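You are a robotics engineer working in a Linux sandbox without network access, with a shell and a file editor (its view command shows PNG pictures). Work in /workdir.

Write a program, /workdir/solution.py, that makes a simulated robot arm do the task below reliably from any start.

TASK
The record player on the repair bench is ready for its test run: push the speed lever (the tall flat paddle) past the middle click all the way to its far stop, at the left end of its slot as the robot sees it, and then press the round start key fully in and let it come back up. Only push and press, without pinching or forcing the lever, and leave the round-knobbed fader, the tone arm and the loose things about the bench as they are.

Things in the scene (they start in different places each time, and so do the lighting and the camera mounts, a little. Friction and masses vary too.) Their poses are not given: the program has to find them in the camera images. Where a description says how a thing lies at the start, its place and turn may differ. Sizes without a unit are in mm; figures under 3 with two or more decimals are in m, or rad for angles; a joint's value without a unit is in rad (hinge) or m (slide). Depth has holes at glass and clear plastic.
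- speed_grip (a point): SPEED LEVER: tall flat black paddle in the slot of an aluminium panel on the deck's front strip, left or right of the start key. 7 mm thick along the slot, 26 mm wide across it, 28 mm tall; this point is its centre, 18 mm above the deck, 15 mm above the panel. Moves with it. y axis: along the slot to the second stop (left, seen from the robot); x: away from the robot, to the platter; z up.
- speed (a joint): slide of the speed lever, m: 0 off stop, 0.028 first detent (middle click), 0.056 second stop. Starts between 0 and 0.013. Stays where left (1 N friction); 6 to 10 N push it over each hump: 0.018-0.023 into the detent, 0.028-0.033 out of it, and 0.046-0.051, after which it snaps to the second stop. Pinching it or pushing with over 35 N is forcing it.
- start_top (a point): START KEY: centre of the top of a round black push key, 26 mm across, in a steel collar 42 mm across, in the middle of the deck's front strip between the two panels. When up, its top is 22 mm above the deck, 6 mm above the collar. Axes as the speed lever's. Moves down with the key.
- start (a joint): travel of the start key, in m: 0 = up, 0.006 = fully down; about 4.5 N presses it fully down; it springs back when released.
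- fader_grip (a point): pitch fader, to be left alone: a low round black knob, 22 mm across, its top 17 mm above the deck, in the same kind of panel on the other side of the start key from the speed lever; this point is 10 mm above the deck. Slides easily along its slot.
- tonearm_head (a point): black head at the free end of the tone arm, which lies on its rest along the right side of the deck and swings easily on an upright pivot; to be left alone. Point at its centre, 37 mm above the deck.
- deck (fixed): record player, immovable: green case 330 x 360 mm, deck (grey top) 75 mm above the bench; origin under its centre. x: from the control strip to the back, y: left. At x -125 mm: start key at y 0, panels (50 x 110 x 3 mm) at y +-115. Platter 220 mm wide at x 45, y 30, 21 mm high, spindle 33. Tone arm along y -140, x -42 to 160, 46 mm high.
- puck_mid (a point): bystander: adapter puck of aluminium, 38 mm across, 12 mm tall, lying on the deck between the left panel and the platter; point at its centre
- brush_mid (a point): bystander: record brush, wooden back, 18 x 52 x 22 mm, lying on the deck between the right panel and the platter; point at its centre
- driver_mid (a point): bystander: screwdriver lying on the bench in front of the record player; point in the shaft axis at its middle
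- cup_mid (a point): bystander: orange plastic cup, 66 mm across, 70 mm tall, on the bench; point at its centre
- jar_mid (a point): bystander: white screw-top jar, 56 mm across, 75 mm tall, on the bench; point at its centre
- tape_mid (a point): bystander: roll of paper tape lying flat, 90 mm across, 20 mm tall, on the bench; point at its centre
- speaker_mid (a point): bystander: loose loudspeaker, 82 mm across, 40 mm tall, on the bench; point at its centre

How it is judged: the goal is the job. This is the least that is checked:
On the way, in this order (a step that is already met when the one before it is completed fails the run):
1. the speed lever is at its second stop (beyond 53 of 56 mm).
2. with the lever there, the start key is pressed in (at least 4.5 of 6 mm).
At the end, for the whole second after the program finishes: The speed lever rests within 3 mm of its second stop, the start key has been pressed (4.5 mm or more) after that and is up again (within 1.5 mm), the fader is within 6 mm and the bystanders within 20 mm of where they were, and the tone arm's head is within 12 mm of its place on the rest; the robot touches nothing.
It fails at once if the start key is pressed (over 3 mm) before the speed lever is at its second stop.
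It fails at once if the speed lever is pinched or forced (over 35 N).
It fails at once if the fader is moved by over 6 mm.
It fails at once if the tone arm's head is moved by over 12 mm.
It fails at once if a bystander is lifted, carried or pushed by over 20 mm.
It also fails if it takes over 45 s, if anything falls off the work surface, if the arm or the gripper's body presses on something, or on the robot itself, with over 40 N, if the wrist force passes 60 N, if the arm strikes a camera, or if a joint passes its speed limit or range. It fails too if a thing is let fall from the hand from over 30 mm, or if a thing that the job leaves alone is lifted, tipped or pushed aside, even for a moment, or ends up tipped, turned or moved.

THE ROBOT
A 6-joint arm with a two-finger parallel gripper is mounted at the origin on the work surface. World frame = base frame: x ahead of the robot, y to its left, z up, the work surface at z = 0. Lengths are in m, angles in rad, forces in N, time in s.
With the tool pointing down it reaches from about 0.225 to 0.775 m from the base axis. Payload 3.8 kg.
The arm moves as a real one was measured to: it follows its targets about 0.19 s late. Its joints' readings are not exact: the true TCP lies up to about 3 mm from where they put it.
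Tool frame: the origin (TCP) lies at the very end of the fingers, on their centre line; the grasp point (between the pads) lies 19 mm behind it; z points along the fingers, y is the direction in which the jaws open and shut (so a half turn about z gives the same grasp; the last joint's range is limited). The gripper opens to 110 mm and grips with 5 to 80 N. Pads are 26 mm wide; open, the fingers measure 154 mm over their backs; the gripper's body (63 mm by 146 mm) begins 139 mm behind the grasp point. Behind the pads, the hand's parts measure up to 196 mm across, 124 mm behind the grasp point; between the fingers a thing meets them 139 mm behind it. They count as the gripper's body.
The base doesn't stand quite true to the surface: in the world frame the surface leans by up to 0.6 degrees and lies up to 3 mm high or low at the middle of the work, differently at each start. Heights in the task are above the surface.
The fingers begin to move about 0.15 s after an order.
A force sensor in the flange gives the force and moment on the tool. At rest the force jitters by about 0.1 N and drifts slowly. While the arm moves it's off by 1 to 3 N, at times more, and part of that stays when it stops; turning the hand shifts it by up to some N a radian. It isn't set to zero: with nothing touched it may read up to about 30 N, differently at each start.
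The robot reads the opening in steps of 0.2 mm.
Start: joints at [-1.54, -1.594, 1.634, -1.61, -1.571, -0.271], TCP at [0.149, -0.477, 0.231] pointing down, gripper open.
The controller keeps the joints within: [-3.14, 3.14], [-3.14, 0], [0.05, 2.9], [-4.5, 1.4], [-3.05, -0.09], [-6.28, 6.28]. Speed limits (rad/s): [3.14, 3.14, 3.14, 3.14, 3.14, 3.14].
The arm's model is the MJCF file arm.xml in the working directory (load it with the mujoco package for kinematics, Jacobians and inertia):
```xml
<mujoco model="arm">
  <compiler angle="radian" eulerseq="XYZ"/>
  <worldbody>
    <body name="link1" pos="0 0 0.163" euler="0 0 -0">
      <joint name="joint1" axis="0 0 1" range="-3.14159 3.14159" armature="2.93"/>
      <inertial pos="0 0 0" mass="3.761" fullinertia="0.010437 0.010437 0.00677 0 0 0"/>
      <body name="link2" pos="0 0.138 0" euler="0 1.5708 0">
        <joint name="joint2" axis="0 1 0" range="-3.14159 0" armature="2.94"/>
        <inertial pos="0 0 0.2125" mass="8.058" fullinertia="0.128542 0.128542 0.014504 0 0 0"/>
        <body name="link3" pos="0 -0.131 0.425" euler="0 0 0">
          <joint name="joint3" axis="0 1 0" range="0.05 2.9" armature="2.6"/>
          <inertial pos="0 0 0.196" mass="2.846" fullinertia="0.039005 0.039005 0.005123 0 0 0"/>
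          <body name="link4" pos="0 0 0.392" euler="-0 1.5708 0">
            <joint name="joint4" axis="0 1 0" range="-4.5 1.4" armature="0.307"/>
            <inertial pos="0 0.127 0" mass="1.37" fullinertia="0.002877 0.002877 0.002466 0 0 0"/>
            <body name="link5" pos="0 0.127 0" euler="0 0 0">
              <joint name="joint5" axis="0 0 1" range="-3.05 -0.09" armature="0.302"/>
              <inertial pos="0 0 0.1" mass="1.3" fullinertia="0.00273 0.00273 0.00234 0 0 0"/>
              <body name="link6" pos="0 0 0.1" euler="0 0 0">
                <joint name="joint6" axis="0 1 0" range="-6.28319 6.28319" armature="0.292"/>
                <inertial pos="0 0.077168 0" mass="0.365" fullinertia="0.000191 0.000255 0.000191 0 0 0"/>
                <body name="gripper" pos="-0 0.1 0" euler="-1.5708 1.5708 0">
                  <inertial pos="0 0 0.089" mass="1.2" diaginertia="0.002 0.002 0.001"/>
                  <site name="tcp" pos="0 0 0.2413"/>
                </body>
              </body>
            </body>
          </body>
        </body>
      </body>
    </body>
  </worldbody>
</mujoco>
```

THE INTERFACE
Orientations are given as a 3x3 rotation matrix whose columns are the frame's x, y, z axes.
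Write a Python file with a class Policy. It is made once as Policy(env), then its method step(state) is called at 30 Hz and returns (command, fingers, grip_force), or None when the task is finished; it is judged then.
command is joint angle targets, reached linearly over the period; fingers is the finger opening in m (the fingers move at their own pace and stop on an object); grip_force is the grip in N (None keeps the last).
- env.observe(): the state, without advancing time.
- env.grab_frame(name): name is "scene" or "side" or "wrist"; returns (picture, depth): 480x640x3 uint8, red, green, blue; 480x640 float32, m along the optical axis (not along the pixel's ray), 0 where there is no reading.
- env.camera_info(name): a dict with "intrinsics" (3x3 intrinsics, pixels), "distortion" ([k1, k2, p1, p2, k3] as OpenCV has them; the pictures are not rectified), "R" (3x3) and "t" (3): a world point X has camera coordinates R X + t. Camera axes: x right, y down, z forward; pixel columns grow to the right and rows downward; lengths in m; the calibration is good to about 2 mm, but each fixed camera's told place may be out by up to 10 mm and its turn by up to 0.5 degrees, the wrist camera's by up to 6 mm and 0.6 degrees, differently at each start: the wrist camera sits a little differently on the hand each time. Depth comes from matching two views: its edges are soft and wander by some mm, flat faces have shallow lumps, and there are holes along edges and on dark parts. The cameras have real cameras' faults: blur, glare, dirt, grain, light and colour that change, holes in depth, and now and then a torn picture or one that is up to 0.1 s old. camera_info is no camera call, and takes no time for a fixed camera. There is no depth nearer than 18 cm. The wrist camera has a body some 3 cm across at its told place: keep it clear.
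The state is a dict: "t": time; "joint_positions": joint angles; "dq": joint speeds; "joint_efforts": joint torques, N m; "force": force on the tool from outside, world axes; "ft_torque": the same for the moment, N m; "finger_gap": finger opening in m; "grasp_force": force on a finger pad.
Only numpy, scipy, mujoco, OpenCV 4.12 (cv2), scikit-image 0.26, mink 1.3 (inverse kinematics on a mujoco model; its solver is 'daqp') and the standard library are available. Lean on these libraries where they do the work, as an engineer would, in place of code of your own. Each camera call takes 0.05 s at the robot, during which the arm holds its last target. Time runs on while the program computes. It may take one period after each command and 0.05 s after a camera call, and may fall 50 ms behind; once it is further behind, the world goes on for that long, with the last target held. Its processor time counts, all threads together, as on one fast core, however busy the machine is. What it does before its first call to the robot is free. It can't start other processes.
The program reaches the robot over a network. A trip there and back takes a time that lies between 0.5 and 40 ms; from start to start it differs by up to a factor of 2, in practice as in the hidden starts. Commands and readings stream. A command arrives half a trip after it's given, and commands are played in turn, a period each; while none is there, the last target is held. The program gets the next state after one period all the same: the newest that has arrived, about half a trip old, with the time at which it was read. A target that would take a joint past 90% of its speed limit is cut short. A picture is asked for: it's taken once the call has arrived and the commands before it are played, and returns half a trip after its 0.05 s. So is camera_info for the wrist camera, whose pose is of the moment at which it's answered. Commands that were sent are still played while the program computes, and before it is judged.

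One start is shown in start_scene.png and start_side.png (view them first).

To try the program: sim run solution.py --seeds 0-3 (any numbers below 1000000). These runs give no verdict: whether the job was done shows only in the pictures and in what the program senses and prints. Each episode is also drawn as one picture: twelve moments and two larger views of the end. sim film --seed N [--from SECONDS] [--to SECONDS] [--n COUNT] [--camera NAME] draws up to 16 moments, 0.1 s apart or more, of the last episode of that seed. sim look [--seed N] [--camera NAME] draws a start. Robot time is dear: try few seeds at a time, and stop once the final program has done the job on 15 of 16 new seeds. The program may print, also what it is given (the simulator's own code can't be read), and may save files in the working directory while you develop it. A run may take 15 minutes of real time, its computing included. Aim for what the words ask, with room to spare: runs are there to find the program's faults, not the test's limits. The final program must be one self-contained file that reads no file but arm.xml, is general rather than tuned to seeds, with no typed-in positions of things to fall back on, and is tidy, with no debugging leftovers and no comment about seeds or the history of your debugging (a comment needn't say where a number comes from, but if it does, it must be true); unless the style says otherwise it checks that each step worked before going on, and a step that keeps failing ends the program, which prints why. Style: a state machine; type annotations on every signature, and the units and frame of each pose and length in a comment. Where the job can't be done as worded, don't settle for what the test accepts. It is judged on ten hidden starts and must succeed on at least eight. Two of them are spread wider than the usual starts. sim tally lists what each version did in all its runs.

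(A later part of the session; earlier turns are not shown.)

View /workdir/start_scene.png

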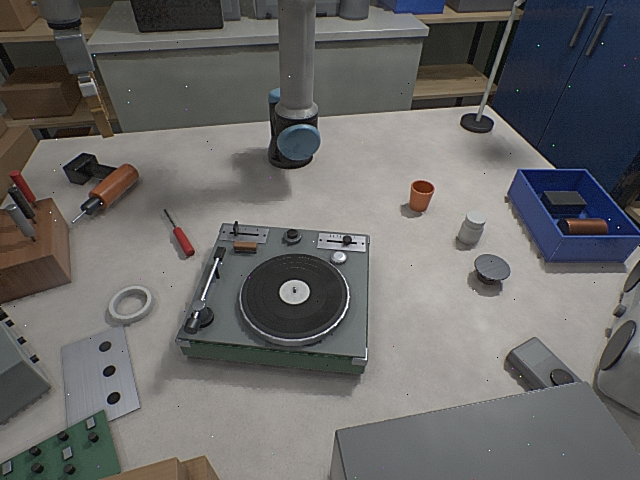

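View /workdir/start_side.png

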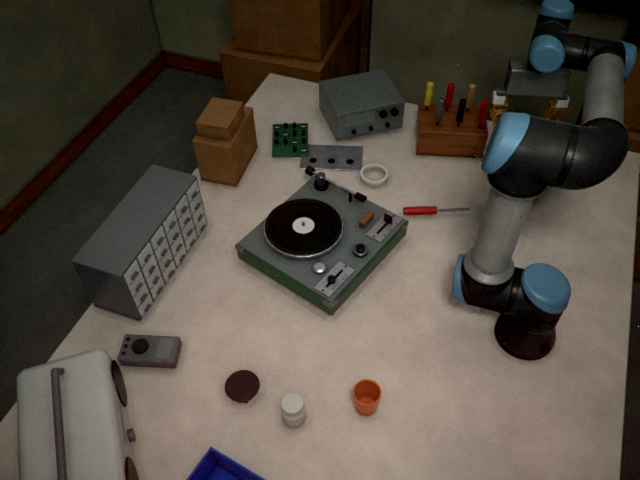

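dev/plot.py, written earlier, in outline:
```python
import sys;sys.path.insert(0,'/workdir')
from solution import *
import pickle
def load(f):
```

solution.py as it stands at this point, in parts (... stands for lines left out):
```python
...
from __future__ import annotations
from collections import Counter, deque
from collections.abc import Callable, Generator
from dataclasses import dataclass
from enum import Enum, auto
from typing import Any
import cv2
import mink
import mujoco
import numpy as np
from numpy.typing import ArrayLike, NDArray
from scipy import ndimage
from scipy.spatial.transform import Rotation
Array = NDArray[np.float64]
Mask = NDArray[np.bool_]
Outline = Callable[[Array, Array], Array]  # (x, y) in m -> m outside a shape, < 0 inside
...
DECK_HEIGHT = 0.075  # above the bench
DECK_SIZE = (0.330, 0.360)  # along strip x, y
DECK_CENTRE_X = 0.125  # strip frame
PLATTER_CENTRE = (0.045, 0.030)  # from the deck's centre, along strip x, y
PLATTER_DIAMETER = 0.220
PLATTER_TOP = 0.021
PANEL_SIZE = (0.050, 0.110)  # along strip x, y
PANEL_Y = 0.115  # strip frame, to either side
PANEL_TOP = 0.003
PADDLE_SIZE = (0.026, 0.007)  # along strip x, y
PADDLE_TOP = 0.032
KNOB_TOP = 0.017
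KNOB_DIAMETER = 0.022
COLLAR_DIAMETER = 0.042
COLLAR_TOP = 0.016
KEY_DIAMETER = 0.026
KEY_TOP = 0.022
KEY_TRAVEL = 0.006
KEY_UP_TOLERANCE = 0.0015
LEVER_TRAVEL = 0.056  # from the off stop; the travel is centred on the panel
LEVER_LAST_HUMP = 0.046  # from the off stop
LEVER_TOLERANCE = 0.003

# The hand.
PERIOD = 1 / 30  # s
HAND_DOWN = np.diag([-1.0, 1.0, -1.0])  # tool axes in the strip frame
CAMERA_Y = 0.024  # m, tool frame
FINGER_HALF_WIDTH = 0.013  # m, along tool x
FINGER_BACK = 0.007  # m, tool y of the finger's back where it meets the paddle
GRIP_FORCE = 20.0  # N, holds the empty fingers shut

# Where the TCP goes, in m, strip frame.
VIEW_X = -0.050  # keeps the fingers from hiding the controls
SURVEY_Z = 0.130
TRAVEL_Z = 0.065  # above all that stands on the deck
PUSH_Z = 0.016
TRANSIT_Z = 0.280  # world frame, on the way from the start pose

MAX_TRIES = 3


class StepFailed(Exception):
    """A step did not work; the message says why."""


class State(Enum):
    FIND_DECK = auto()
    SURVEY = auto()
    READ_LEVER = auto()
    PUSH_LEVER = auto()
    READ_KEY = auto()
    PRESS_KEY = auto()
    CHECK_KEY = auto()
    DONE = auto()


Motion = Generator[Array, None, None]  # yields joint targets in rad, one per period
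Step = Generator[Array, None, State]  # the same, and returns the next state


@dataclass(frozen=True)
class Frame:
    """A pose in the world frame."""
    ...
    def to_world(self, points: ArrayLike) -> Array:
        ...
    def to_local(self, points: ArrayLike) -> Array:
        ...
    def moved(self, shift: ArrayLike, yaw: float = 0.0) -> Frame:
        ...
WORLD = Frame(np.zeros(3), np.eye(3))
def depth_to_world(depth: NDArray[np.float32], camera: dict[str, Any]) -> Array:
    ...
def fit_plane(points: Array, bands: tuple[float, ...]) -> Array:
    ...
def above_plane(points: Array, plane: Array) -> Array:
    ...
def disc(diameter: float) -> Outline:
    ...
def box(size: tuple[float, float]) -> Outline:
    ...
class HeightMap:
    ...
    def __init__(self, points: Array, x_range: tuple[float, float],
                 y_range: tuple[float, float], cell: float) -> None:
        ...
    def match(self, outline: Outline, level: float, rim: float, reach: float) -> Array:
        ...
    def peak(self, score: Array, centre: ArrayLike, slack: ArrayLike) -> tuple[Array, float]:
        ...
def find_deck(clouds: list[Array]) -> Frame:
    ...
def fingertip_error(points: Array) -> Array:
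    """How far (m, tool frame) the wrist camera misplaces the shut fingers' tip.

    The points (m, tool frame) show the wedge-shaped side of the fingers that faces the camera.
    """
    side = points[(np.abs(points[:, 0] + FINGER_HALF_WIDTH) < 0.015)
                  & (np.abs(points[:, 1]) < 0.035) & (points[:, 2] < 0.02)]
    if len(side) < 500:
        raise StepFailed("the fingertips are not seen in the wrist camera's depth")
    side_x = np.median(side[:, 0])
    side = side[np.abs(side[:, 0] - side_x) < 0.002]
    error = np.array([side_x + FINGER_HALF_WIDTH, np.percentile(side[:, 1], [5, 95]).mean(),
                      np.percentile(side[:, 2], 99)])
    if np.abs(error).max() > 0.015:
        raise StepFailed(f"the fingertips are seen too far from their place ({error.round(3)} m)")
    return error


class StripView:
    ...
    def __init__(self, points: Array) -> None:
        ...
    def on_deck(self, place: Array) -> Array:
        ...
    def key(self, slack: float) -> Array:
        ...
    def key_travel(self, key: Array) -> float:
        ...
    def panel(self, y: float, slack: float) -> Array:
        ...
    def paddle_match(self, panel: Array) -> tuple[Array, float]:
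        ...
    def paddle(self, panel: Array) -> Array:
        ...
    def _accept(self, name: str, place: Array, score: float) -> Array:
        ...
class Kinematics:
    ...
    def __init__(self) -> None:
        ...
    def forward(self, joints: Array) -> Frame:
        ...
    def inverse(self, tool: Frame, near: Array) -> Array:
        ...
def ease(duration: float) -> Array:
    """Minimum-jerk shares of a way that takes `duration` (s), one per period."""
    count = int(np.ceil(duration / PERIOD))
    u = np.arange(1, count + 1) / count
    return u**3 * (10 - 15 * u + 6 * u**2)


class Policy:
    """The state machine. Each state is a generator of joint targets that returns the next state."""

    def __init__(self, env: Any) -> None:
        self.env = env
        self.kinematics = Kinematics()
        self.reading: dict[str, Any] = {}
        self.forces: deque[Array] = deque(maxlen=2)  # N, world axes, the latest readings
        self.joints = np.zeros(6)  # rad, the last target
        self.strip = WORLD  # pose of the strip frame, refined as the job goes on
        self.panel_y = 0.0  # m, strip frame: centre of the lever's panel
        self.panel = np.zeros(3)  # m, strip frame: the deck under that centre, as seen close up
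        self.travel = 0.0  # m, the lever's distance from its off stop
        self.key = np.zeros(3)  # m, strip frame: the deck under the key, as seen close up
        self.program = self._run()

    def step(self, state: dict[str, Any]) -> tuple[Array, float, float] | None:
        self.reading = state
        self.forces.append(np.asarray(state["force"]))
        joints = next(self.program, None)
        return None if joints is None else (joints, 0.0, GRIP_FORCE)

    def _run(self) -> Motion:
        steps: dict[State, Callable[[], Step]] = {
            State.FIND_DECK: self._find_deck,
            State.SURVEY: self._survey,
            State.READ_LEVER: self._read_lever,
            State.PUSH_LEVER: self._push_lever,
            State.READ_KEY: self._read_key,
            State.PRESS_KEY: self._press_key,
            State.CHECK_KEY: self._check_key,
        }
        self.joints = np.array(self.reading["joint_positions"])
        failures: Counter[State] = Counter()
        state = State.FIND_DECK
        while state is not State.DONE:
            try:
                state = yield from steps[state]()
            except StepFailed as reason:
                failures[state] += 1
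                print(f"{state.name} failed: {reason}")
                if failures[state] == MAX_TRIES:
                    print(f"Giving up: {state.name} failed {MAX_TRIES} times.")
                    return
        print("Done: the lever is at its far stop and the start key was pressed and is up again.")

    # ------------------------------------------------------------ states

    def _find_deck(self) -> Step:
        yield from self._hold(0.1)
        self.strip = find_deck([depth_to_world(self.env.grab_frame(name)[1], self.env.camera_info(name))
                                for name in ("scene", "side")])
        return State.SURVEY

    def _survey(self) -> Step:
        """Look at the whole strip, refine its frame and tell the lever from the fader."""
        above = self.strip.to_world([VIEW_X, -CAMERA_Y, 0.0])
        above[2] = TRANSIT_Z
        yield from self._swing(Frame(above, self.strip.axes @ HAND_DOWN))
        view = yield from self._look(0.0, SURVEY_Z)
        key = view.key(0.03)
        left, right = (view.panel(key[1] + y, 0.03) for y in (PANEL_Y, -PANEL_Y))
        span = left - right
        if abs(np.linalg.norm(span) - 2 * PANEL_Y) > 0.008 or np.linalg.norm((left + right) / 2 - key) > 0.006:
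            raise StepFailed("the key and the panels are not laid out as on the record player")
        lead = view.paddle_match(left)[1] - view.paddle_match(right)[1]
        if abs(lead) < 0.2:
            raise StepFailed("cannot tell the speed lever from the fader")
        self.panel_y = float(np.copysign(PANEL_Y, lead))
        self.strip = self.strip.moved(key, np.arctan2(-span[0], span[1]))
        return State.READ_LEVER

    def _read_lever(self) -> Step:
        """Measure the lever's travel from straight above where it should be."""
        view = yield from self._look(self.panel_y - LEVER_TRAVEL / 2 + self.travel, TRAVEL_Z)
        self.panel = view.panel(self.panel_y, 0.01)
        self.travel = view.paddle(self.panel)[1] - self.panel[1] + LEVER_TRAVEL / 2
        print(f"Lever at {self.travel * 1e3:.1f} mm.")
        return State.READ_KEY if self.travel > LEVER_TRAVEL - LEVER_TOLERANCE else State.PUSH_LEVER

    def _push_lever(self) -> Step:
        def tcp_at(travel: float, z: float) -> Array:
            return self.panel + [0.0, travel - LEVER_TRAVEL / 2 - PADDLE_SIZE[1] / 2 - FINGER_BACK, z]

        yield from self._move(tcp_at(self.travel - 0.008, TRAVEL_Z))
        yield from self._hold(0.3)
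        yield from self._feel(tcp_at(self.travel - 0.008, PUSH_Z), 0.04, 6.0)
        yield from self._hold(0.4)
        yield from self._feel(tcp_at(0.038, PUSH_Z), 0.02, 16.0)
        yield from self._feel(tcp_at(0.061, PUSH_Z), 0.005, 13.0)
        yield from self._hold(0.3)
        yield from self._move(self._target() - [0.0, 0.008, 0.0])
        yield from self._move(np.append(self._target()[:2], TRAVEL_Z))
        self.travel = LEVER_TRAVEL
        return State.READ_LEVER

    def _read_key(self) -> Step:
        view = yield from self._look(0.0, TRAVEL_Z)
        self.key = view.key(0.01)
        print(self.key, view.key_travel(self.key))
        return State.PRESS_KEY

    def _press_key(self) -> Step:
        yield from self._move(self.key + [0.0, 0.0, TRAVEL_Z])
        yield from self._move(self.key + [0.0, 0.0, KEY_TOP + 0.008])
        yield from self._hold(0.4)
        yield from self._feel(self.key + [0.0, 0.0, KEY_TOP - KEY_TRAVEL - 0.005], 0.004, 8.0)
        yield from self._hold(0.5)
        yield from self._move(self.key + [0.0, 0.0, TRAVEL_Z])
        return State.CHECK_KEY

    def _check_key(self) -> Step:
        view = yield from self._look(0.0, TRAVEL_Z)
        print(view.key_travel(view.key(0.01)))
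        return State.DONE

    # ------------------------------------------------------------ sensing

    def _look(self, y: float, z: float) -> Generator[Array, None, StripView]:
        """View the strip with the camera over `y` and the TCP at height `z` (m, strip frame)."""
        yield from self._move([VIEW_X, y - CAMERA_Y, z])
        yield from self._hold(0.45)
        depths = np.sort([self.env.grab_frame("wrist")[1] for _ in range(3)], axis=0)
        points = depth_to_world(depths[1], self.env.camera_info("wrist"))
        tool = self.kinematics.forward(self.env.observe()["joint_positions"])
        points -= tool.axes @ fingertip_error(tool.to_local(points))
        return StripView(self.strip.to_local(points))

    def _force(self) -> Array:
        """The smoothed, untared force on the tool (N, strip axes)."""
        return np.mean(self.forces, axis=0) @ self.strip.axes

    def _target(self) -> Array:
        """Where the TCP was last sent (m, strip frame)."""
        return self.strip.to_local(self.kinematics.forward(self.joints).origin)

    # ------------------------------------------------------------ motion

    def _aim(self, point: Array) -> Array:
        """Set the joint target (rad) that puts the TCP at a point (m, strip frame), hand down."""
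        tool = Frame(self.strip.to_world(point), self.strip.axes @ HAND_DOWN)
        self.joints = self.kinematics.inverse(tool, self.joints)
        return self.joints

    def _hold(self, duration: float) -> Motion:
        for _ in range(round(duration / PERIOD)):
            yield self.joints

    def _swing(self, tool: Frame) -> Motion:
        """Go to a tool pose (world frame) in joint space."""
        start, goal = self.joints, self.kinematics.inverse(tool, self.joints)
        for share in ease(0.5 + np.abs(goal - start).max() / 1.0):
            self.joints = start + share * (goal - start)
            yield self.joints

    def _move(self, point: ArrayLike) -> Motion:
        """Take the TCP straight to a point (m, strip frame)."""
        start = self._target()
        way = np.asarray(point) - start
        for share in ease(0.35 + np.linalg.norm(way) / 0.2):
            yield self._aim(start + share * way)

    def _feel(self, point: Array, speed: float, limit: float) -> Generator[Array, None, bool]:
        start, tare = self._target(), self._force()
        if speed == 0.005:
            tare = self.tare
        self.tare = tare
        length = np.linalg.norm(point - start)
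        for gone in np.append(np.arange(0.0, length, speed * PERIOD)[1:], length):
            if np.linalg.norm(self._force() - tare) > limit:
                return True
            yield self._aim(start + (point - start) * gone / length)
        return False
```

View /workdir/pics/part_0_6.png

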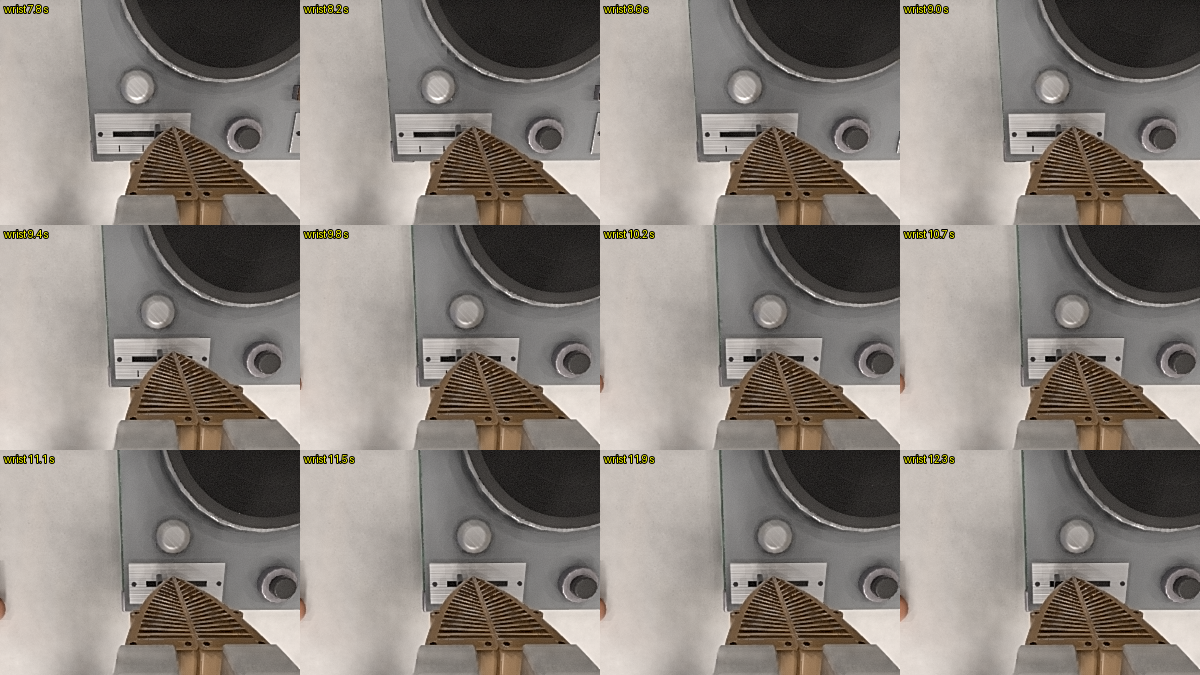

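```bash
cd /workdir; cat > dev/exp1.py <<'E'

_B0=Policy
class Policy(_B0):
    tilt=0.0
    def _aim(self, point):
        tool = Frame(self.strip.to_world(point), self.strip.axes @ Rotation.from_euler('x',self.tilt).as_matrix() @ HAND_DOWN)
        self.joints = self.kinematics.inverse(tool, self.joints)
        return self.joints
    def go(self,p,tilt,T):
        s=self._target();t0=self.tilt
        for u in ease(T):
            self.tilt=t0+u*(tilt-t0); yield self._aim(s+u*(p-s))
    def _push_lever(self):
        for sg,tilt,z,speed,back in [(1,28,.016,.015,.006),(-1,0,.016,.015,.0125),(1,0,.027,.015,.009),(-1,28,.016,.015,.006),(1,0,.016,.04,.0125)]:
            at=lambda tr,zz:self.panel+[0,sg*(tr-.028-.0035-back),zz]
            yield from self.go(at(-.008,.05),np.radians(tilt)*sg,1.1)
            yield from self.go(at(-.008,z),np.radians(tilt)*sg,.6)
            yield from self._hold(.3)
            t0=self.reading['t']
            hit=yield from self._feel(at(.056,z),speed,26)
            yield from self._hold(.3)
            print(sg,tilt,z,speed,t0,self.reading['t'],hit)
            yield from self.go(self._target()+[0,-sg*.006,.035],self.tilt,.6)
        return State.DONE
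E
cat solution.py dev/exp1.py dev/wrap.py > dev/logged.py; rm data/run_*; sim run dev/logged.py --seeds 6
cat > dev/t4.py <<'E'
from plot import *
L,t,P,C,F,pn,ky=load(sys.argv[1])
F=F-F[np.searchsorted(t,6)]
cv2.imwrite('m.png',np.vstack([np.hstack([panel(t,[*F.T,(P[:,1]-pn[:,1])*500],(a,a+6),(-30,30),1,5,'') for a in r]) for r in ((7,13,19),(25,31,37))]))
E
python dev/t4.py data/run_*
```

View /workdir/m.png

```text
seed 6: ran (39.93 s, 0.58 s of it while the program computed)
  peaks (forces smoothed over 0.04 s; joint_speed as a share of its limit): {'wrist_N': 25.79, 'joint_speed': 0.36}
  printed:
    Lever at 11.6 mm.
    1 28 0.016 0.015 7.3917 11.9583 False
    -1 0 0.016 0.015 14.5583 19.1583 False
    1 0 0.027 0.015 21.7583 26.325 False
    -1 28 0.016 0.015 28.925 33.4917 False
    1 0 0.016 0.04 36.0917 37.9917 False
    Done: the lever is at its far stop and the start key was pressed and is up again.
    /workdir/data/run_0.437_-0.097.pkl
seed 6 drawn, picture: /workdir/pics/film_8_6.png
1 run
```

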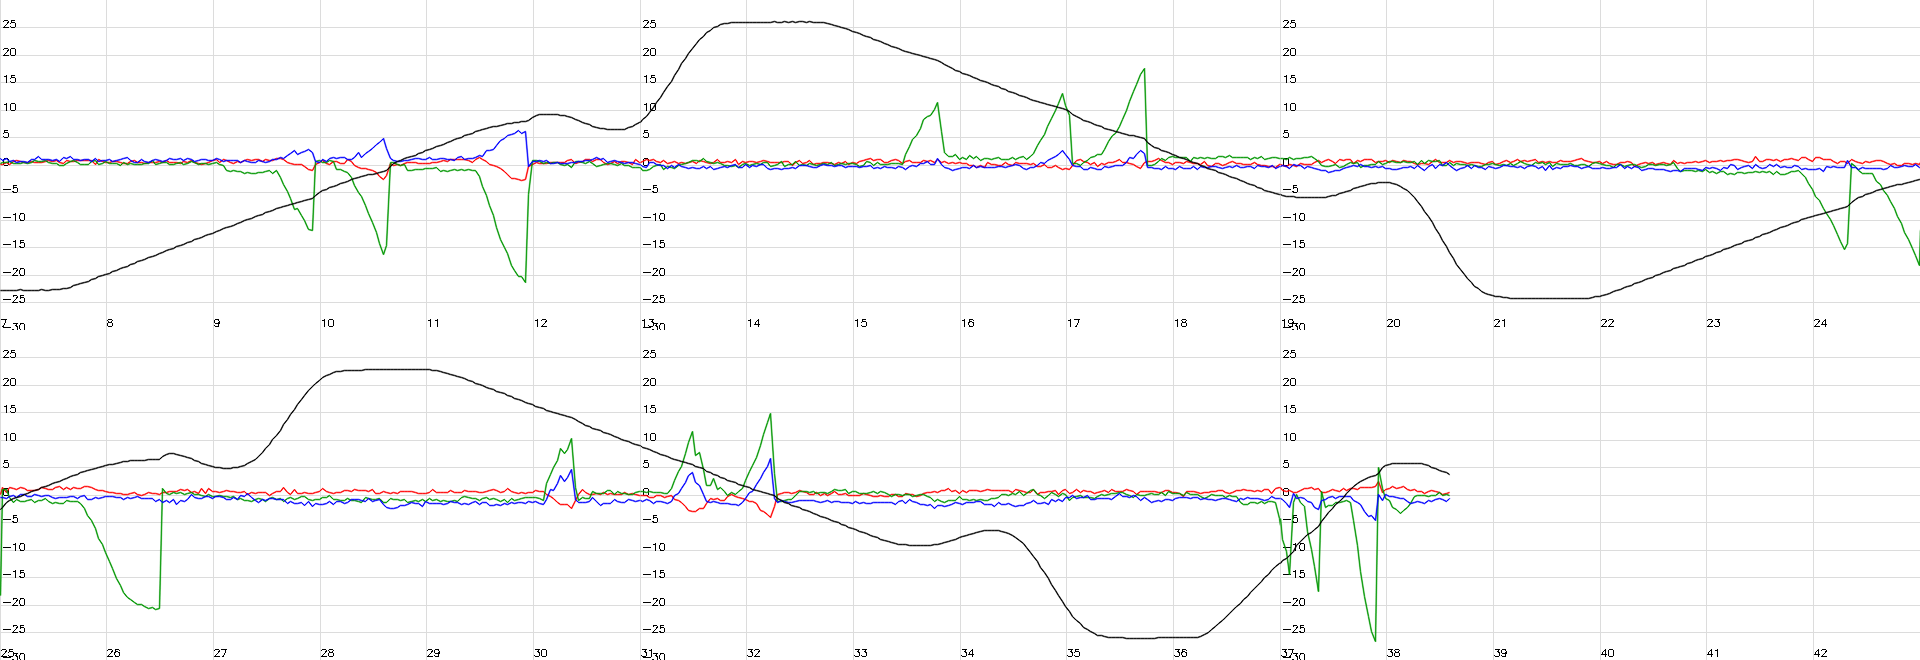

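```bash
cd /workdir; python - <<'E'
s=open('solution.py').read()
a=s.index('# The hand.');b=s.index('class StepFailed')
s=s[:a]+'''# The hand.
PERIOD = 1 / 30  # s
HAND_DOWN = np.diag([-1.0, 1.0, -1.0])  # tool axes in the strip frame
CAMERA_Y = 0.024  # m, tool frame
FINGER_HALF_WIDTH = 0.013  # m, along tool x
FINGER_BACK = 0.012  # m, tool y of the finger's back where it meets the paddle
UNSEEN_TIP = 0.0035  # m, tool z: the end of the fingers is too thin to show in depth
GRIP_FORCE = 20.0  # N, holds the empty fingers shut

# Where the TCP goes, in m, strip frame unless said otherwise.
TRANSIT_Z = 0.280  # world frame: where the swing from the start pose ends
VIEW_X = -0.050  # keeps the fingers from hiding the controls
SURVEY_Z = 0.130  # the whole strip is in view
TRAVEL_Z = 0.065  # above all that stands on the deck
PUSH_Z = 0.014
CLEARANCE = 0.008  # from a control, before feeling for it
OVERRUN = 0.008  # past a stop's expected place, before ceasing to feel for it

# Forces, in N, against the way the hand moves.
TOUCH_FORCE = 5.0  # more than the sensor errs in slow motion
LEVER_CEILING = 28.0  # 35 N would be forcing the lever
KEY_BOTTOM_FORCE = 9.0  # twice what the key's spring takes

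MAX_TRIES = 3


'''+s[b:]
s=s.replace("    PUSH_LEVER = auto()\n","    PUSH_LEVER = auto()\n    CHECK_LEVER = auto()\n")
s=s.replace('''Motion = Generator''','''# A failed state is tried again, except that these go back to take a new look first.
RETRY_FROM = {
    State.PUSH_LEVER: State.READ_LEVER,
    State.CHECK_LEVER: State.READ_LEVER,
    State.PRESS_KEY: State.READ_KEY,
}

Motion = Generator''')
s=s.replace("np.percentile(side[:, 2], 99)])","np.percentile(side[:, 2], 99) + UNSEEN_TIP])")
s=s.replace("KNOB_DIAMETER = 0.022\n","")
a=s.index('class Policy:')
s=s[:a]+'''class Policy:
    """The state machine. Each state is a generator of joint targets that returns the next state."""

    def __init__(self, env: Any) -> None:
        self.env = env
        self.kinematics = Kinematics()
        self.reading: dict[str, Any] = {}  # the robot's latest state
        self.forces: deque[Array] = deque(maxlen=6)  # N, world axes, the latest readings
        self.tare = np.zeros(3)  # N, world axes, the reading with nothing touched
        self.joints = np.zeros(6)  # rad, the last target
        self.strip = WORLD  # pose of the strip frame, once the deck is found
        self.panel = np.zeros(3)  # m, strip frame: the deck under the centre of the lever's panel
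        self.key = np.zeros(3)  # m, strip frame: the deck under the key's centre
        self.travel = 0.0  # m, the lever's distance from its off stop
        self.state = State.FIND_DECK
        self.failures: Counter[State] = Counter()
        self.program = self._run()

    def step(self, state: dict[str, Any]) -> tuple[Array, float, float] | None:
        self.reading = state
        self.forces.append(np.asarray(state["force"]))
        joints = next(self.program, None)
        return None if joints is None else (joints, 0.0, GRIP_FORCE)

    def _run(self) -> Motion:
        steps: dict[State, Callable[[], Step]] = {
            State.FIND_DECK: self._find_deck,
            State.SURVEY: self._survey,
            State.READ_LEVER: self._read_lever,
            State.PUSH_LEVER: self._push_lever,
            State.CHECK_LEVER: self._check_lever,
            State.READ_KEY: self._read_key,
            State.PRESS_KEY: self._press_key,
            State.CHECK_KEY: self._check_key,
        }
        self.joints = np.array(self.reading["joint_positions"])
        while self.state is not State.DONE:
            try:
                self.state = yield from steps[self.state]()
            except StepFailed as reason:
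                self.failures[self.state] += 1
                print(f"{self.state.name} failed: {reason}.")
                if self.failures[self.state] == MAX_TRIES:
                    print(f"Giving up: {self.state.name} failed {MAX_TRIES} times.")
                    return
                self.state = RETRY_FROM.get(self.state, self.state)
        print("Done: the lever is at its far stop, and the start key was pressed and is up again.")

    # ------------------------------------------------------------ states

    def _find_deck(self) -> Step:
        """Find the record player roughly, with the fixed cameras."""
        yield from self._hold(0.1)
        self.strip = find_deck([depth_to_world(self.env.grab_frame(name)[1], self.env.camera_info(name))
                                for name in ("scene", "side")])
        return State.SURVEY

    def _survey(self) -> Step:
        """Look at the whole strip, refine its frame and tell the lever from the fader."""
        above = np.append(self.strip.to_world([VIEW_X, -CAMERA_Y, 0.0])[:2], TRANSIT_Z)
        yield from self._swing(Frame(above, self.strip.axes @ HAND_DOWN))
        view = yield from self._look(0.0, SURVEY_Z)
        key = view.key(0.04)
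        left, right = (view.panel(key[1] + y, 0.04) for y in (PANEL_Y, -PANEL_Y))
        span = left - right
        if max(abs(np.linalg.norm(span) - 2 * PANEL_Y), np.linalg.norm((left + right) / 2 - key)) > 0.008:
            raise StepFailed("the key and the panels are not laid out as on the record player")
        left_lead = view.paddle_match(left)[1] - view.paddle_match(right)[1]
        if abs(left_lead) < 0.2:
            raise StepFailed("cannot tell the speed lever from the fader")
        self.panel = np.array([0.0, np.copysign(PANEL_Y, left_lead), 0.0])
        self.strip = self.strip.moved(key, np.arctan2(-span[0], span[1]))
        print(f"The speed lever is {'left' if left_lead > 0 else 'right'} of the start key.")
        return State.READ_LEVER

    def _read_lever(self) -> Step:
        at_stop = yield from self._measure_lever()
        return State.READ_KEY if at_stop else State.PUSH_LEVER

    def _push_lever(self) -> Step:
        """Push the paddle with the back of one finger over its humps and seat it on the far stop."""
        start = self._tcp_for(self.travel - CLEARANCE)
        yield from self._move(np.append(start[:2], TRAVEL_Z))
        yield from self._move(start + [0.0, 0.0, PADDLE_TOP + CLEARANCE - PUSH_Z])
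        yield from self._take_tare()
        if (yield from self._feel(start, 0.02, 3 * TOUCH_FORCE, lambda load: load > 1.5 * TOUCH_FORCE)):
            yield from self._rise()
            raise StepFailed("the fingers met something on the way down beside the lever")

        peak = 0.0  # N, the greatest load on the last hump so far

        def snapped(load: float) -> bool:
            nonlocal peak
            if self._tcp()[1] > self._tcp_for(LEVER_LAST_HUMP - 0.004)[1]:
                peak = max(peak, load)
            return peak > TOUCH_FORCE and load < peak / 3

        end = self._tcp_for(LEVER_TRAVEL + OVERRUN)
        yield from self._take_tare()
        if (yield from self._feel(end, 0.014, LEVER_CEILING, snapped)):
            yield from self._hold(0.2)
            yield from self._feel(end, 0.006, 2 * TOUCH_FORCE, lambda load: load > TOUCH_FORCE)
        yield from self._move(self._target() - [0.0, CLEARANCE, 0.0])
        yield from self._rise()
        self.travel = LEVER_TRAVEL
        return State.CHECK_LEVER

    def _check_lever(self) -> Step:
        if not (yield from self._measure_lever()):
            raise StepFailed("the lever is short of its far stop")
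        return State.READ_KEY

    def _read_key(self) -> Step:
        view = yield from self._look(0.0, TRAVEL_Z)
        self.key = view.key(0.01)
        return State.PRESS_KEY

    def _press_key(self) -> Step:
        """Press the key with the fingertips until it bottoms, and let it go."""
        bottom = self.key + [0.0, 0.0, KEY_TOP - KEY_TRAVEL]
        yield from self._move(np.append(self.key[:2], TRAVEL_Z))
        yield from self._move(self.key + [0.0, 0.0, KEY_TOP + CLEARANCE])
        yield from self._take_tare()
        yield from self._feel(bottom - [0.0, 0.0, OVERRUN], 0.007, 1.2 * KEY_BOTTOM_FORCE,
                              lambda load: load > KEY_BOTTOM_FORCE)
        yield from self._hold(0.4)
        load = self._load(np.array([0.0, 0.0, -1.0]))
        depth = KEY_TRAVEL + bottom[2] - self._tcp()[2]  # m below the raised key's top as seen
        yield from self._rise()
        print(f"Key pressed {depth * 1e3:.1f} mm deep with {load:.1f} N.")
        if load < 0.9 * KEY_BOTTOM_FORCE or depth < KEY_TRAVEL / 2:
            raise StepFailed("the key did not bottom")
        return State.CHECK_KEY

    def _check_key(self) -> Step:
        view = yield from self._look(0.0, TRAVEL_Z)
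        travel = view.key_travel(view.key(0.01))
        print(f"Key released to {travel * 1e3:.1f} mm.")
        if travel > KEY_UP_TOLERANCE:
            raise StepFailed("the key has not come back up")
        return State.DONE

    # ------------------------------------------------------------ sensing

    def _look(self, y: float, z: float) -> Generator[Array, None, StripView]:
        """View the strip with the camera over `y` and the TCP at height `z` (m, strip frame).

        Each retry looks from a little higher, which moves glare and holes.
        """
        yield from self._move([VIEW_X, y - CAMERA_Y, z + 0.02 * self.failures[self.state]])
        yield from self._hold(0.45)
        depth = np.median([self.env.grab_frame("wrist")[1] for _ in range(3)], axis=0)
        points = depth_to_world(depth, self.env.camera_info("wrist"))
        tool = self.kinematics.forward(self.env.observe()["joint_positions"])
        points -= tool.axes @ fingertip_error(tool.to_local(points))
        return StripView(self.strip.to_local(points))

    def _measure_lever(self) -> Generator[Array, None, bool]:
        """Measure the lever from above where it should be; True if it is at its far stop."""
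        view = yield from self._look(self.panel[1] - LEVER_TRAVEL / 2 + self.travel, TRAVEL_Z)
        self.panel = view.panel(self.panel[1], 0.01)
        self.travel = float(view.paddle(self.panel)[1] - self.panel[1] + LEVER_TRAVEL / 2)
        print(f"Lever at {self.travel * 1e3:.1f} mm.")
        return self.travel > LEVER_TRAVEL - LEVER_TOLERANCE

    def _take_tare(self) -> Motion:
        """Come to rest, touching nothing, and note what the force sensor reads."""
        yield from self._hold(0.45)
        self.tare = np.mean(self.forces, axis=0)

    def _load(self, direction: Array) -> float:
        """The force (N) with which the hand pushes along a unit vector (strip axes)."""
        force = (self.forces[-1] + self.forces[-2]) / 2 - self.tare
        return -float(force @ self.strip.axes @ direction)

    def _tcp(self) -> Array:
        """Where the TCP is (m, strip frame)."""
        return self.strip.to_local(self.kinematics.forward(self.reading["joint_positions"]).origin)

    def _target(self) -> Array:
        """Where the TCP was last sent (m, strip frame)."""
        return self.strip.to_local(self.kinematics.forward(self.joints).origin)

    def _tcp_for(self, travel: float) -> Array:
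        """The TCP (m, strip frame) at which the finger just touches a lever at `travel` (m)."""
        return self.panel + [0.0, travel - (LEVER_TRAVEL + PADDLE_SIZE[1]) / 2 - FINGER_BACK, PUSH_Z]

    # ------------------------------------------------------------ motion

    def _aim(self, point: Array) -> Array:
        """Set the joint target (rad) that puts the TCP at a point (m, strip frame), hand down."""
        tool = Frame(self.strip.to_world(point), self.strip.axes @ HAND_DOWN)
        self.joints = self.kinematics.inverse(tool, self.joints)
        return self.joints

    def _hold(self, duration: float) -> Motion:
        """Keep the last target for `duration` (s)."""
        for _ in range(round(duration / PERIOD)):
            yield self.joints

    def _swing(self, tool: Frame) -> Motion:
        """Go to a tool pose (world frame) in joint space, at under 1 rad/s on average."""
        start, goal = self.joints, self.kinematics.inverse(tool, self.joints)
        for share in ease(0.5 + np.abs(goal - start).max()):
            self.joints = start + share * (goal - start)
            yield self.joints

    def _move(self, point: ArrayLike) -> Motion:
        """Take the TCP straight to a point (m, strip frame), at under 0.2 m/s on average."""
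        start = self._target()
        way = np.asarray(point) - start
        for share in ease(0.35 + np.linalg.norm(way) / 0.2):
            yield self._aim(start + share * way)

    def _rise(self) -> Motion:
        """Lift the fingers straight up, clear of everything on the deck."""
        yield from self._move(np.append(self._target()[:2], TRAVEL_Z))

    def _feel(self, point: Array, speed: float, ceiling: float,
              arrived: Callable[[float], bool]) -> Generator[Array, None, bool]:
        """Advance the TCP towards a point (m, strip frame) until `arrived(load in N)`.

        The hand goes at `speed` (m/s) when free, slows in step with the load, stands still at
        `ceiling` (N) and gives way beyond it. Returns False if it reaches the point or stalls.
        """
        start = self._target()
        length = float(np.linalg.norm(point - start))
        direction = (point - start) / length
        gone = stalled = 0.0  # m, s
        while gone < length and stalled < 1.5:
            load = self._load(direction)
            if arrived(load):
                return True
            stalled = stalled + PERIOD if load > 0.9 * ceiling else 0.0
            gone = min(length, gone + speed * PERIOD * min(1.0, 1 - load / ceiling))
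            yield self._aim(start + gone * direction)
        return False
'''
open('solution.py','w').write(s)
E
cat solution.py dev/wrap.py > dev/logged.py; rm data/run_*; sim run dev/logged.py --seeds 1-4; python dev/plot.py data/run_*
```

View /workdir/m.png

```text
seed 1: ran (26.48 s, 0.85 s of it while the program computed)
  peaks (forces smoothed over 0.04 s; joint_speed as a share of its limit): {'wrist_N': 18.25, 'joint_speed': 0.42}
  printed:
    The speed lever is right of the start key.
    Lever at 11.1 mm.
    Lever at 55.8 mm.
    Key pressed 5.0 mm deep with 15.4 N.
    Key released to 0.1 mm.
    Done: the lever is at its far stop, and the start key was pressed and is up again.
    /workdir/data/run_0.451_0.094.pkl
seed 2: ran (26.47 s, 0.84 s of it while the program computed)
  peaks (forces smoothed over 0.04 s; joint_speed as a share of its limit): {'wrist_N': 15.64, 'joint_speed': 0.4}
  printed:
    The speed lever is right of the start key.
    Lever at 7.3 mm.
    Lever at 55.1 mm.
    Key pressed 6.3 mm deep with 14.9 N.
    Key released to -0.0 mm.
    Done: the lever is at its far stop, and the start key was pressed and is up again.
    /workdir/data/run_0.499_-0.035.pkl
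seed 3: ran (26.71 s, 0.85 s of it while the program computed)
  peaks (forces smoothed over 0.04 s; joint_speed as a share of its limit): {'wrist_N': 23.57, 'joint_speed': 0.39}
  printed:
    The speed lever is right of the start key.
    Lever at 8.8 mm.
    Lever at 55.3 mm.
    Key pressed 7.0 mm deep with 13.9 N.
    Key released to -0.1 mm.
    Done: the lever is at its far stop, and the start key was pressed and is up again.
    /workdir/data/run_0.566_-0.070.pkl
seed 4: ran (26.02 s, 0.78 s of it while the program computed)
  peaks (forces smoothed over 0.04 s; joint_speed as a share of its limit): {'wrist_N': 15.95, 'joint_speed': 0.42}
  printed:
    The speed lever is right of the start key.
    Lever at 10.0 mm.
    Lever at 55.6 mm.
    Key pressed 4.4 mm deep with 15.1 N.
    Key released to -0.2 mm.
    Done: the lever is at its far stop, and the start key was pressed and is up again.
    /workdir/data/run_0.442_0.111.pkl
seed 1 drawn, picture: /workdir/pics/film_12_1.png
seed 2 drawn, picture: /workdir/pics/film_12_2.png
seed 3 drawn, picture: /workdir/pics/film_12_3.png
seed 4 drawn, picture: /workdir/pics/film_12_4.png
4 run
```

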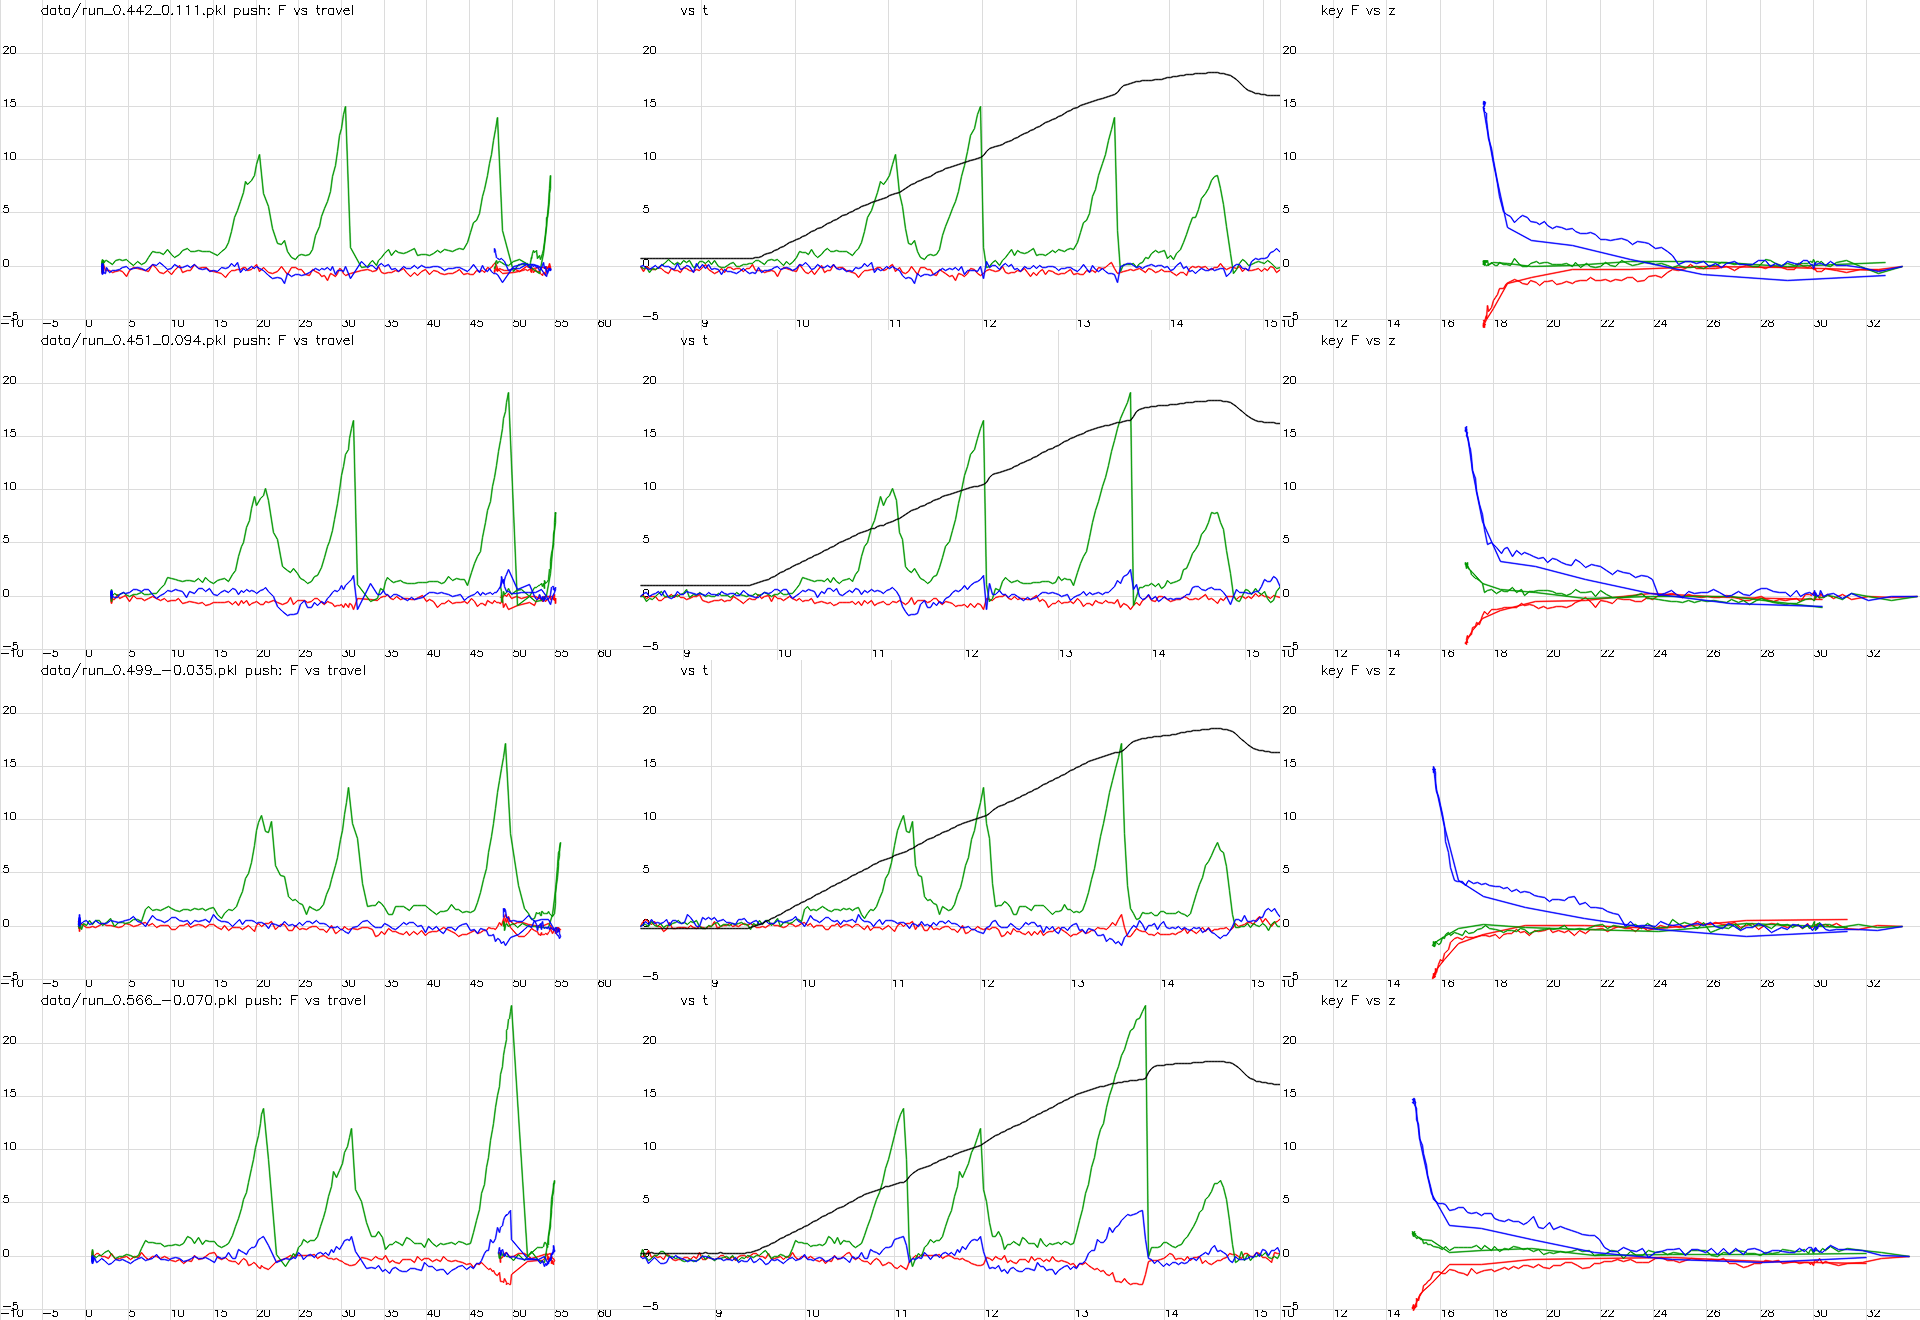

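View /workdir/pics/film_12_3.png

```bash
cd /workdir; cat > dev/t5.py <<'E'
from plot import *
import solution,glob,itertools
q0=np.array([-1.54,-1.594,1.634,-1.61,-1.571,-0.271]);lo=np.array([-3.14,-3.14,.05,-4.5,-3.05,-6.28]);hi=np.array([3.14,0,2.9,1.4,-.09,6.28])
worst=[];bad=0
for x,y,yaw in itertools.product([.45,.55,.65,.78],[-.3,-.15,0,.15,.3],np.radians([-60,-30,0,30,60])):
    S=WORLD.moved([x,y,.075],yaw).moved([-.125,0,0])
    try:
        q=K.inverse(Frame(np.append(S.to_world([VIEW_X,-CAMERA_Y,0])[:2],TRANSIT_Z),S.axes@HAND_DOWN),q0)
        path=np.array([K.forward(q0+u*(q-q0)).origin for u in np.linspace(0,1,20)])
        m=min((q-lo).min(),(hi-q).min());qq=q;rmin=9
        for p in [[-.05,-.024,.13],[-.05,.12,.065],[0,.14,.014],[-.05,-.167,.065],[0,-.17,.014]]:
            qq=K.inverse(Frame(S.to_world(p),S.axes@HAND_DOWN),qq);m=min(m,(qq-lo).min(),(hi-qq).min());rmin=min(rmin,np.hypot(*S.to_world(p)[:2]))
        worst.append((path[:,2].min(),m,abs(q-q0).max(),q[4],rmin))
    except StepFailed as e: print(x,y,np.degrees(yaw),e)
w=np.array(worst);print(w.min(0),w.max(0))
oa=StripView._accept
def acc(s,n,p,sc): print(n,round(sc,2),end='; ');return oa(s,n,p,sc)
StripView._accept=acc
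for f in sorted(glob.glob('data/run_*')):
    L,t,P,C,F,pn,ky=load(f);S=Frame(*L['strip'])
    cl=[depth_to_world(L['frames'][i][1][1],L['cam'][i][1]) for i in range(2)]
    for c in (cl,cl[:1],cl[1:]):
        try:
            D=find_deck(c);print((S.to_local(D.origin)*1e3).round(),np.degrees(Rotation.from_matrix(S.axes.T@D.axes).as_rotvec()[2]).round(1),end=' | ')
        except StepFailed as e: print(e)
    print()
    for k in range(2,len(L['cam'])):
        d=np.median([L['frames'][2+(k-2)*3+j][1][1] for j in range(3)],axis=0)
        v=StripView(S.to_local(depth_to_world(d,L['cam'][k][1])))
        if k==2: v.key(.03);print([round(v.paddle_match(v.panel(y,.03))[1],2) for y in(.115,-.115)],end='')
        elif k<5: v.paddle(v.panel(pn[-1,1],.015))
        else: v.key(.015)
    print()
E
python dev/t5.py
```

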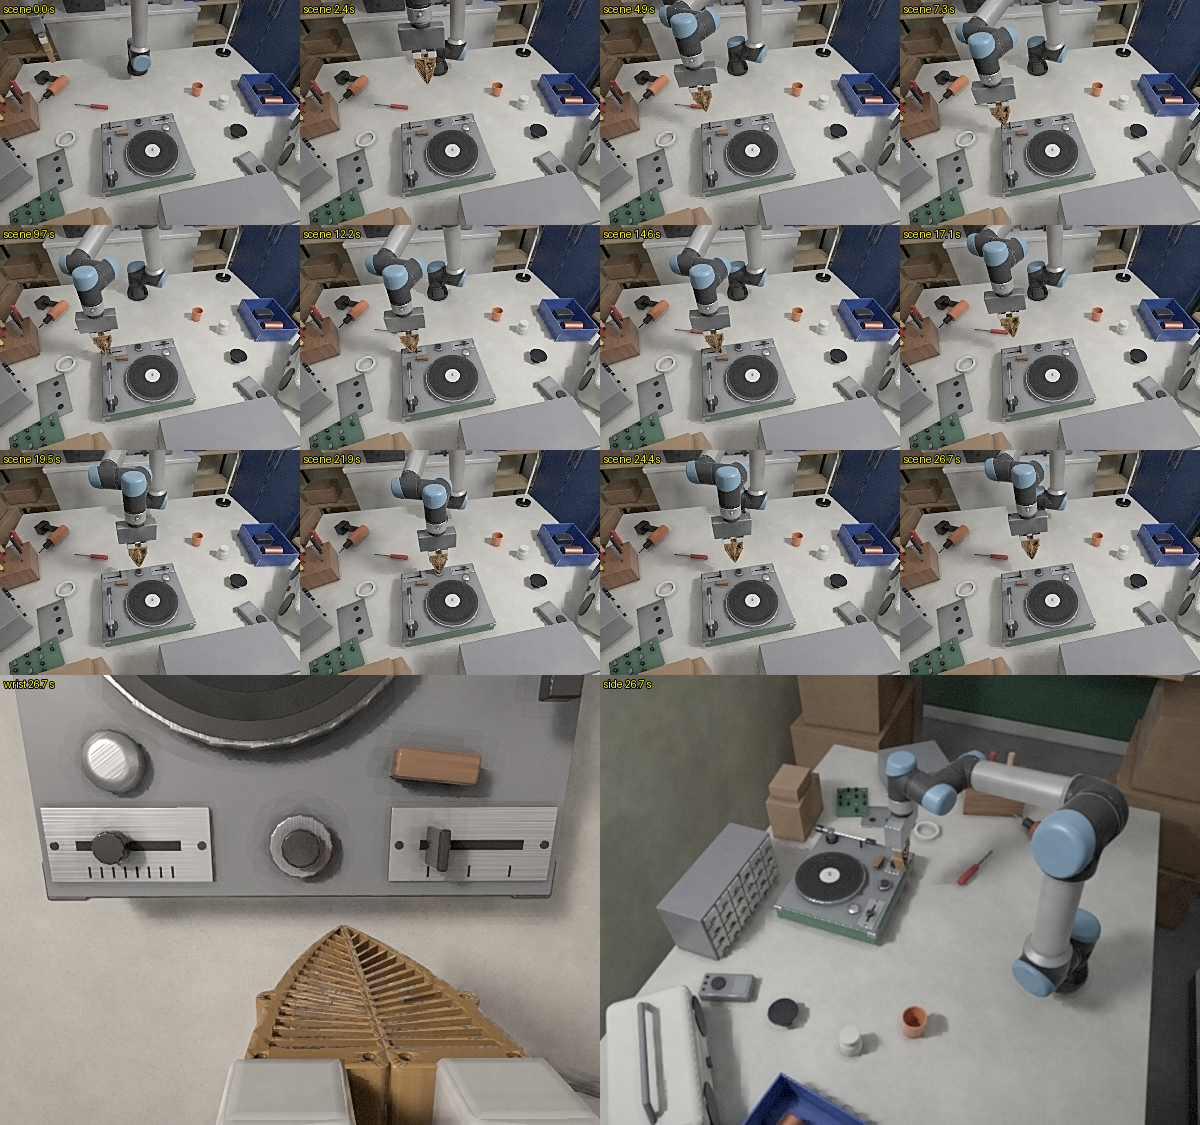

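```text
0.65 -0.3 59.99999999999999 [ 0.707 -0.535  0.14 ] is out of reach
0.78 -0.3 29.999999999999996 [ 0.712 -0.532  0.14 ] is out of reach
0.78 -0.3 59.99999999999999 [ 0.713 -0.464  0.28 ] is out of reach
0.78 -0.15 59.99999999999999 [ 0.837 -0.385  0.14 ] is out of reach
0.78 0 59.99999999999999 [ 0.837 -0.235  0.14 ] is out of reach
0.78 0.15 -59.99999999999999 [0.796 0.362 0.14 ] is out of reach
0.78 0.3 -59.99999999999999 [0.672 0.44  0.28 ] is out of reach
0.78 0.3 -29.999999999999996 [0.742 0.484 0.089] is out of reach
[ 0.23082812  0.27119524  0.48533968 -1.5708      0.22240728] [ 0.23082812  1.18654049  2.2069141  -1.57079431  0.65154034]
[-5. -8.  1.] -0.6 | [-9. -9.  1.] 1.4 | [  1. -14.   1.] 1.4 | 
start key 0.95; panel 0.91; panel 0.9; [0.08, 0.7]panel 0.95; speed lever 0.85; panel 0.97; speed lever 0.83; start key 0.95; start key 0.95; 
[-3. -0.  4.] -1.6 | [ 1. -3.  4.] -1.6 | [-7.  2.  4.] -1.6 | 
start key 0.93; panel 0.91; panel 0.9; [0.1, 0.7]panel 0.96; speed lever 0.81; panel 0.96; speed lever 0.86; start key 0.94; start key 0.94; 
[-3.  2.  4.] -0.6 | [-10.   3.   4.] -0.6 | [11. 11.  4.] 1.4 | 
start key 0.94; panel 0.91; panel 0.89; [0.09, 0.66]panel 0.95; speed lever 0.88; panel 0.95; speed lever 0.82; start key 0.94; start key 0.94; 
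[-4. -2.  4.] -1.3 | [-4. -2.  4.] -1.3 | [-3. -8.  4.] 0.7 | 
start key 0.94; panel 0.92; panel 0.9; [0.12, 0.69]panel 0.96; speed lever 0.87; panel 0.94; speed lever 0.88; start key 0.96; start key 0.94;
```

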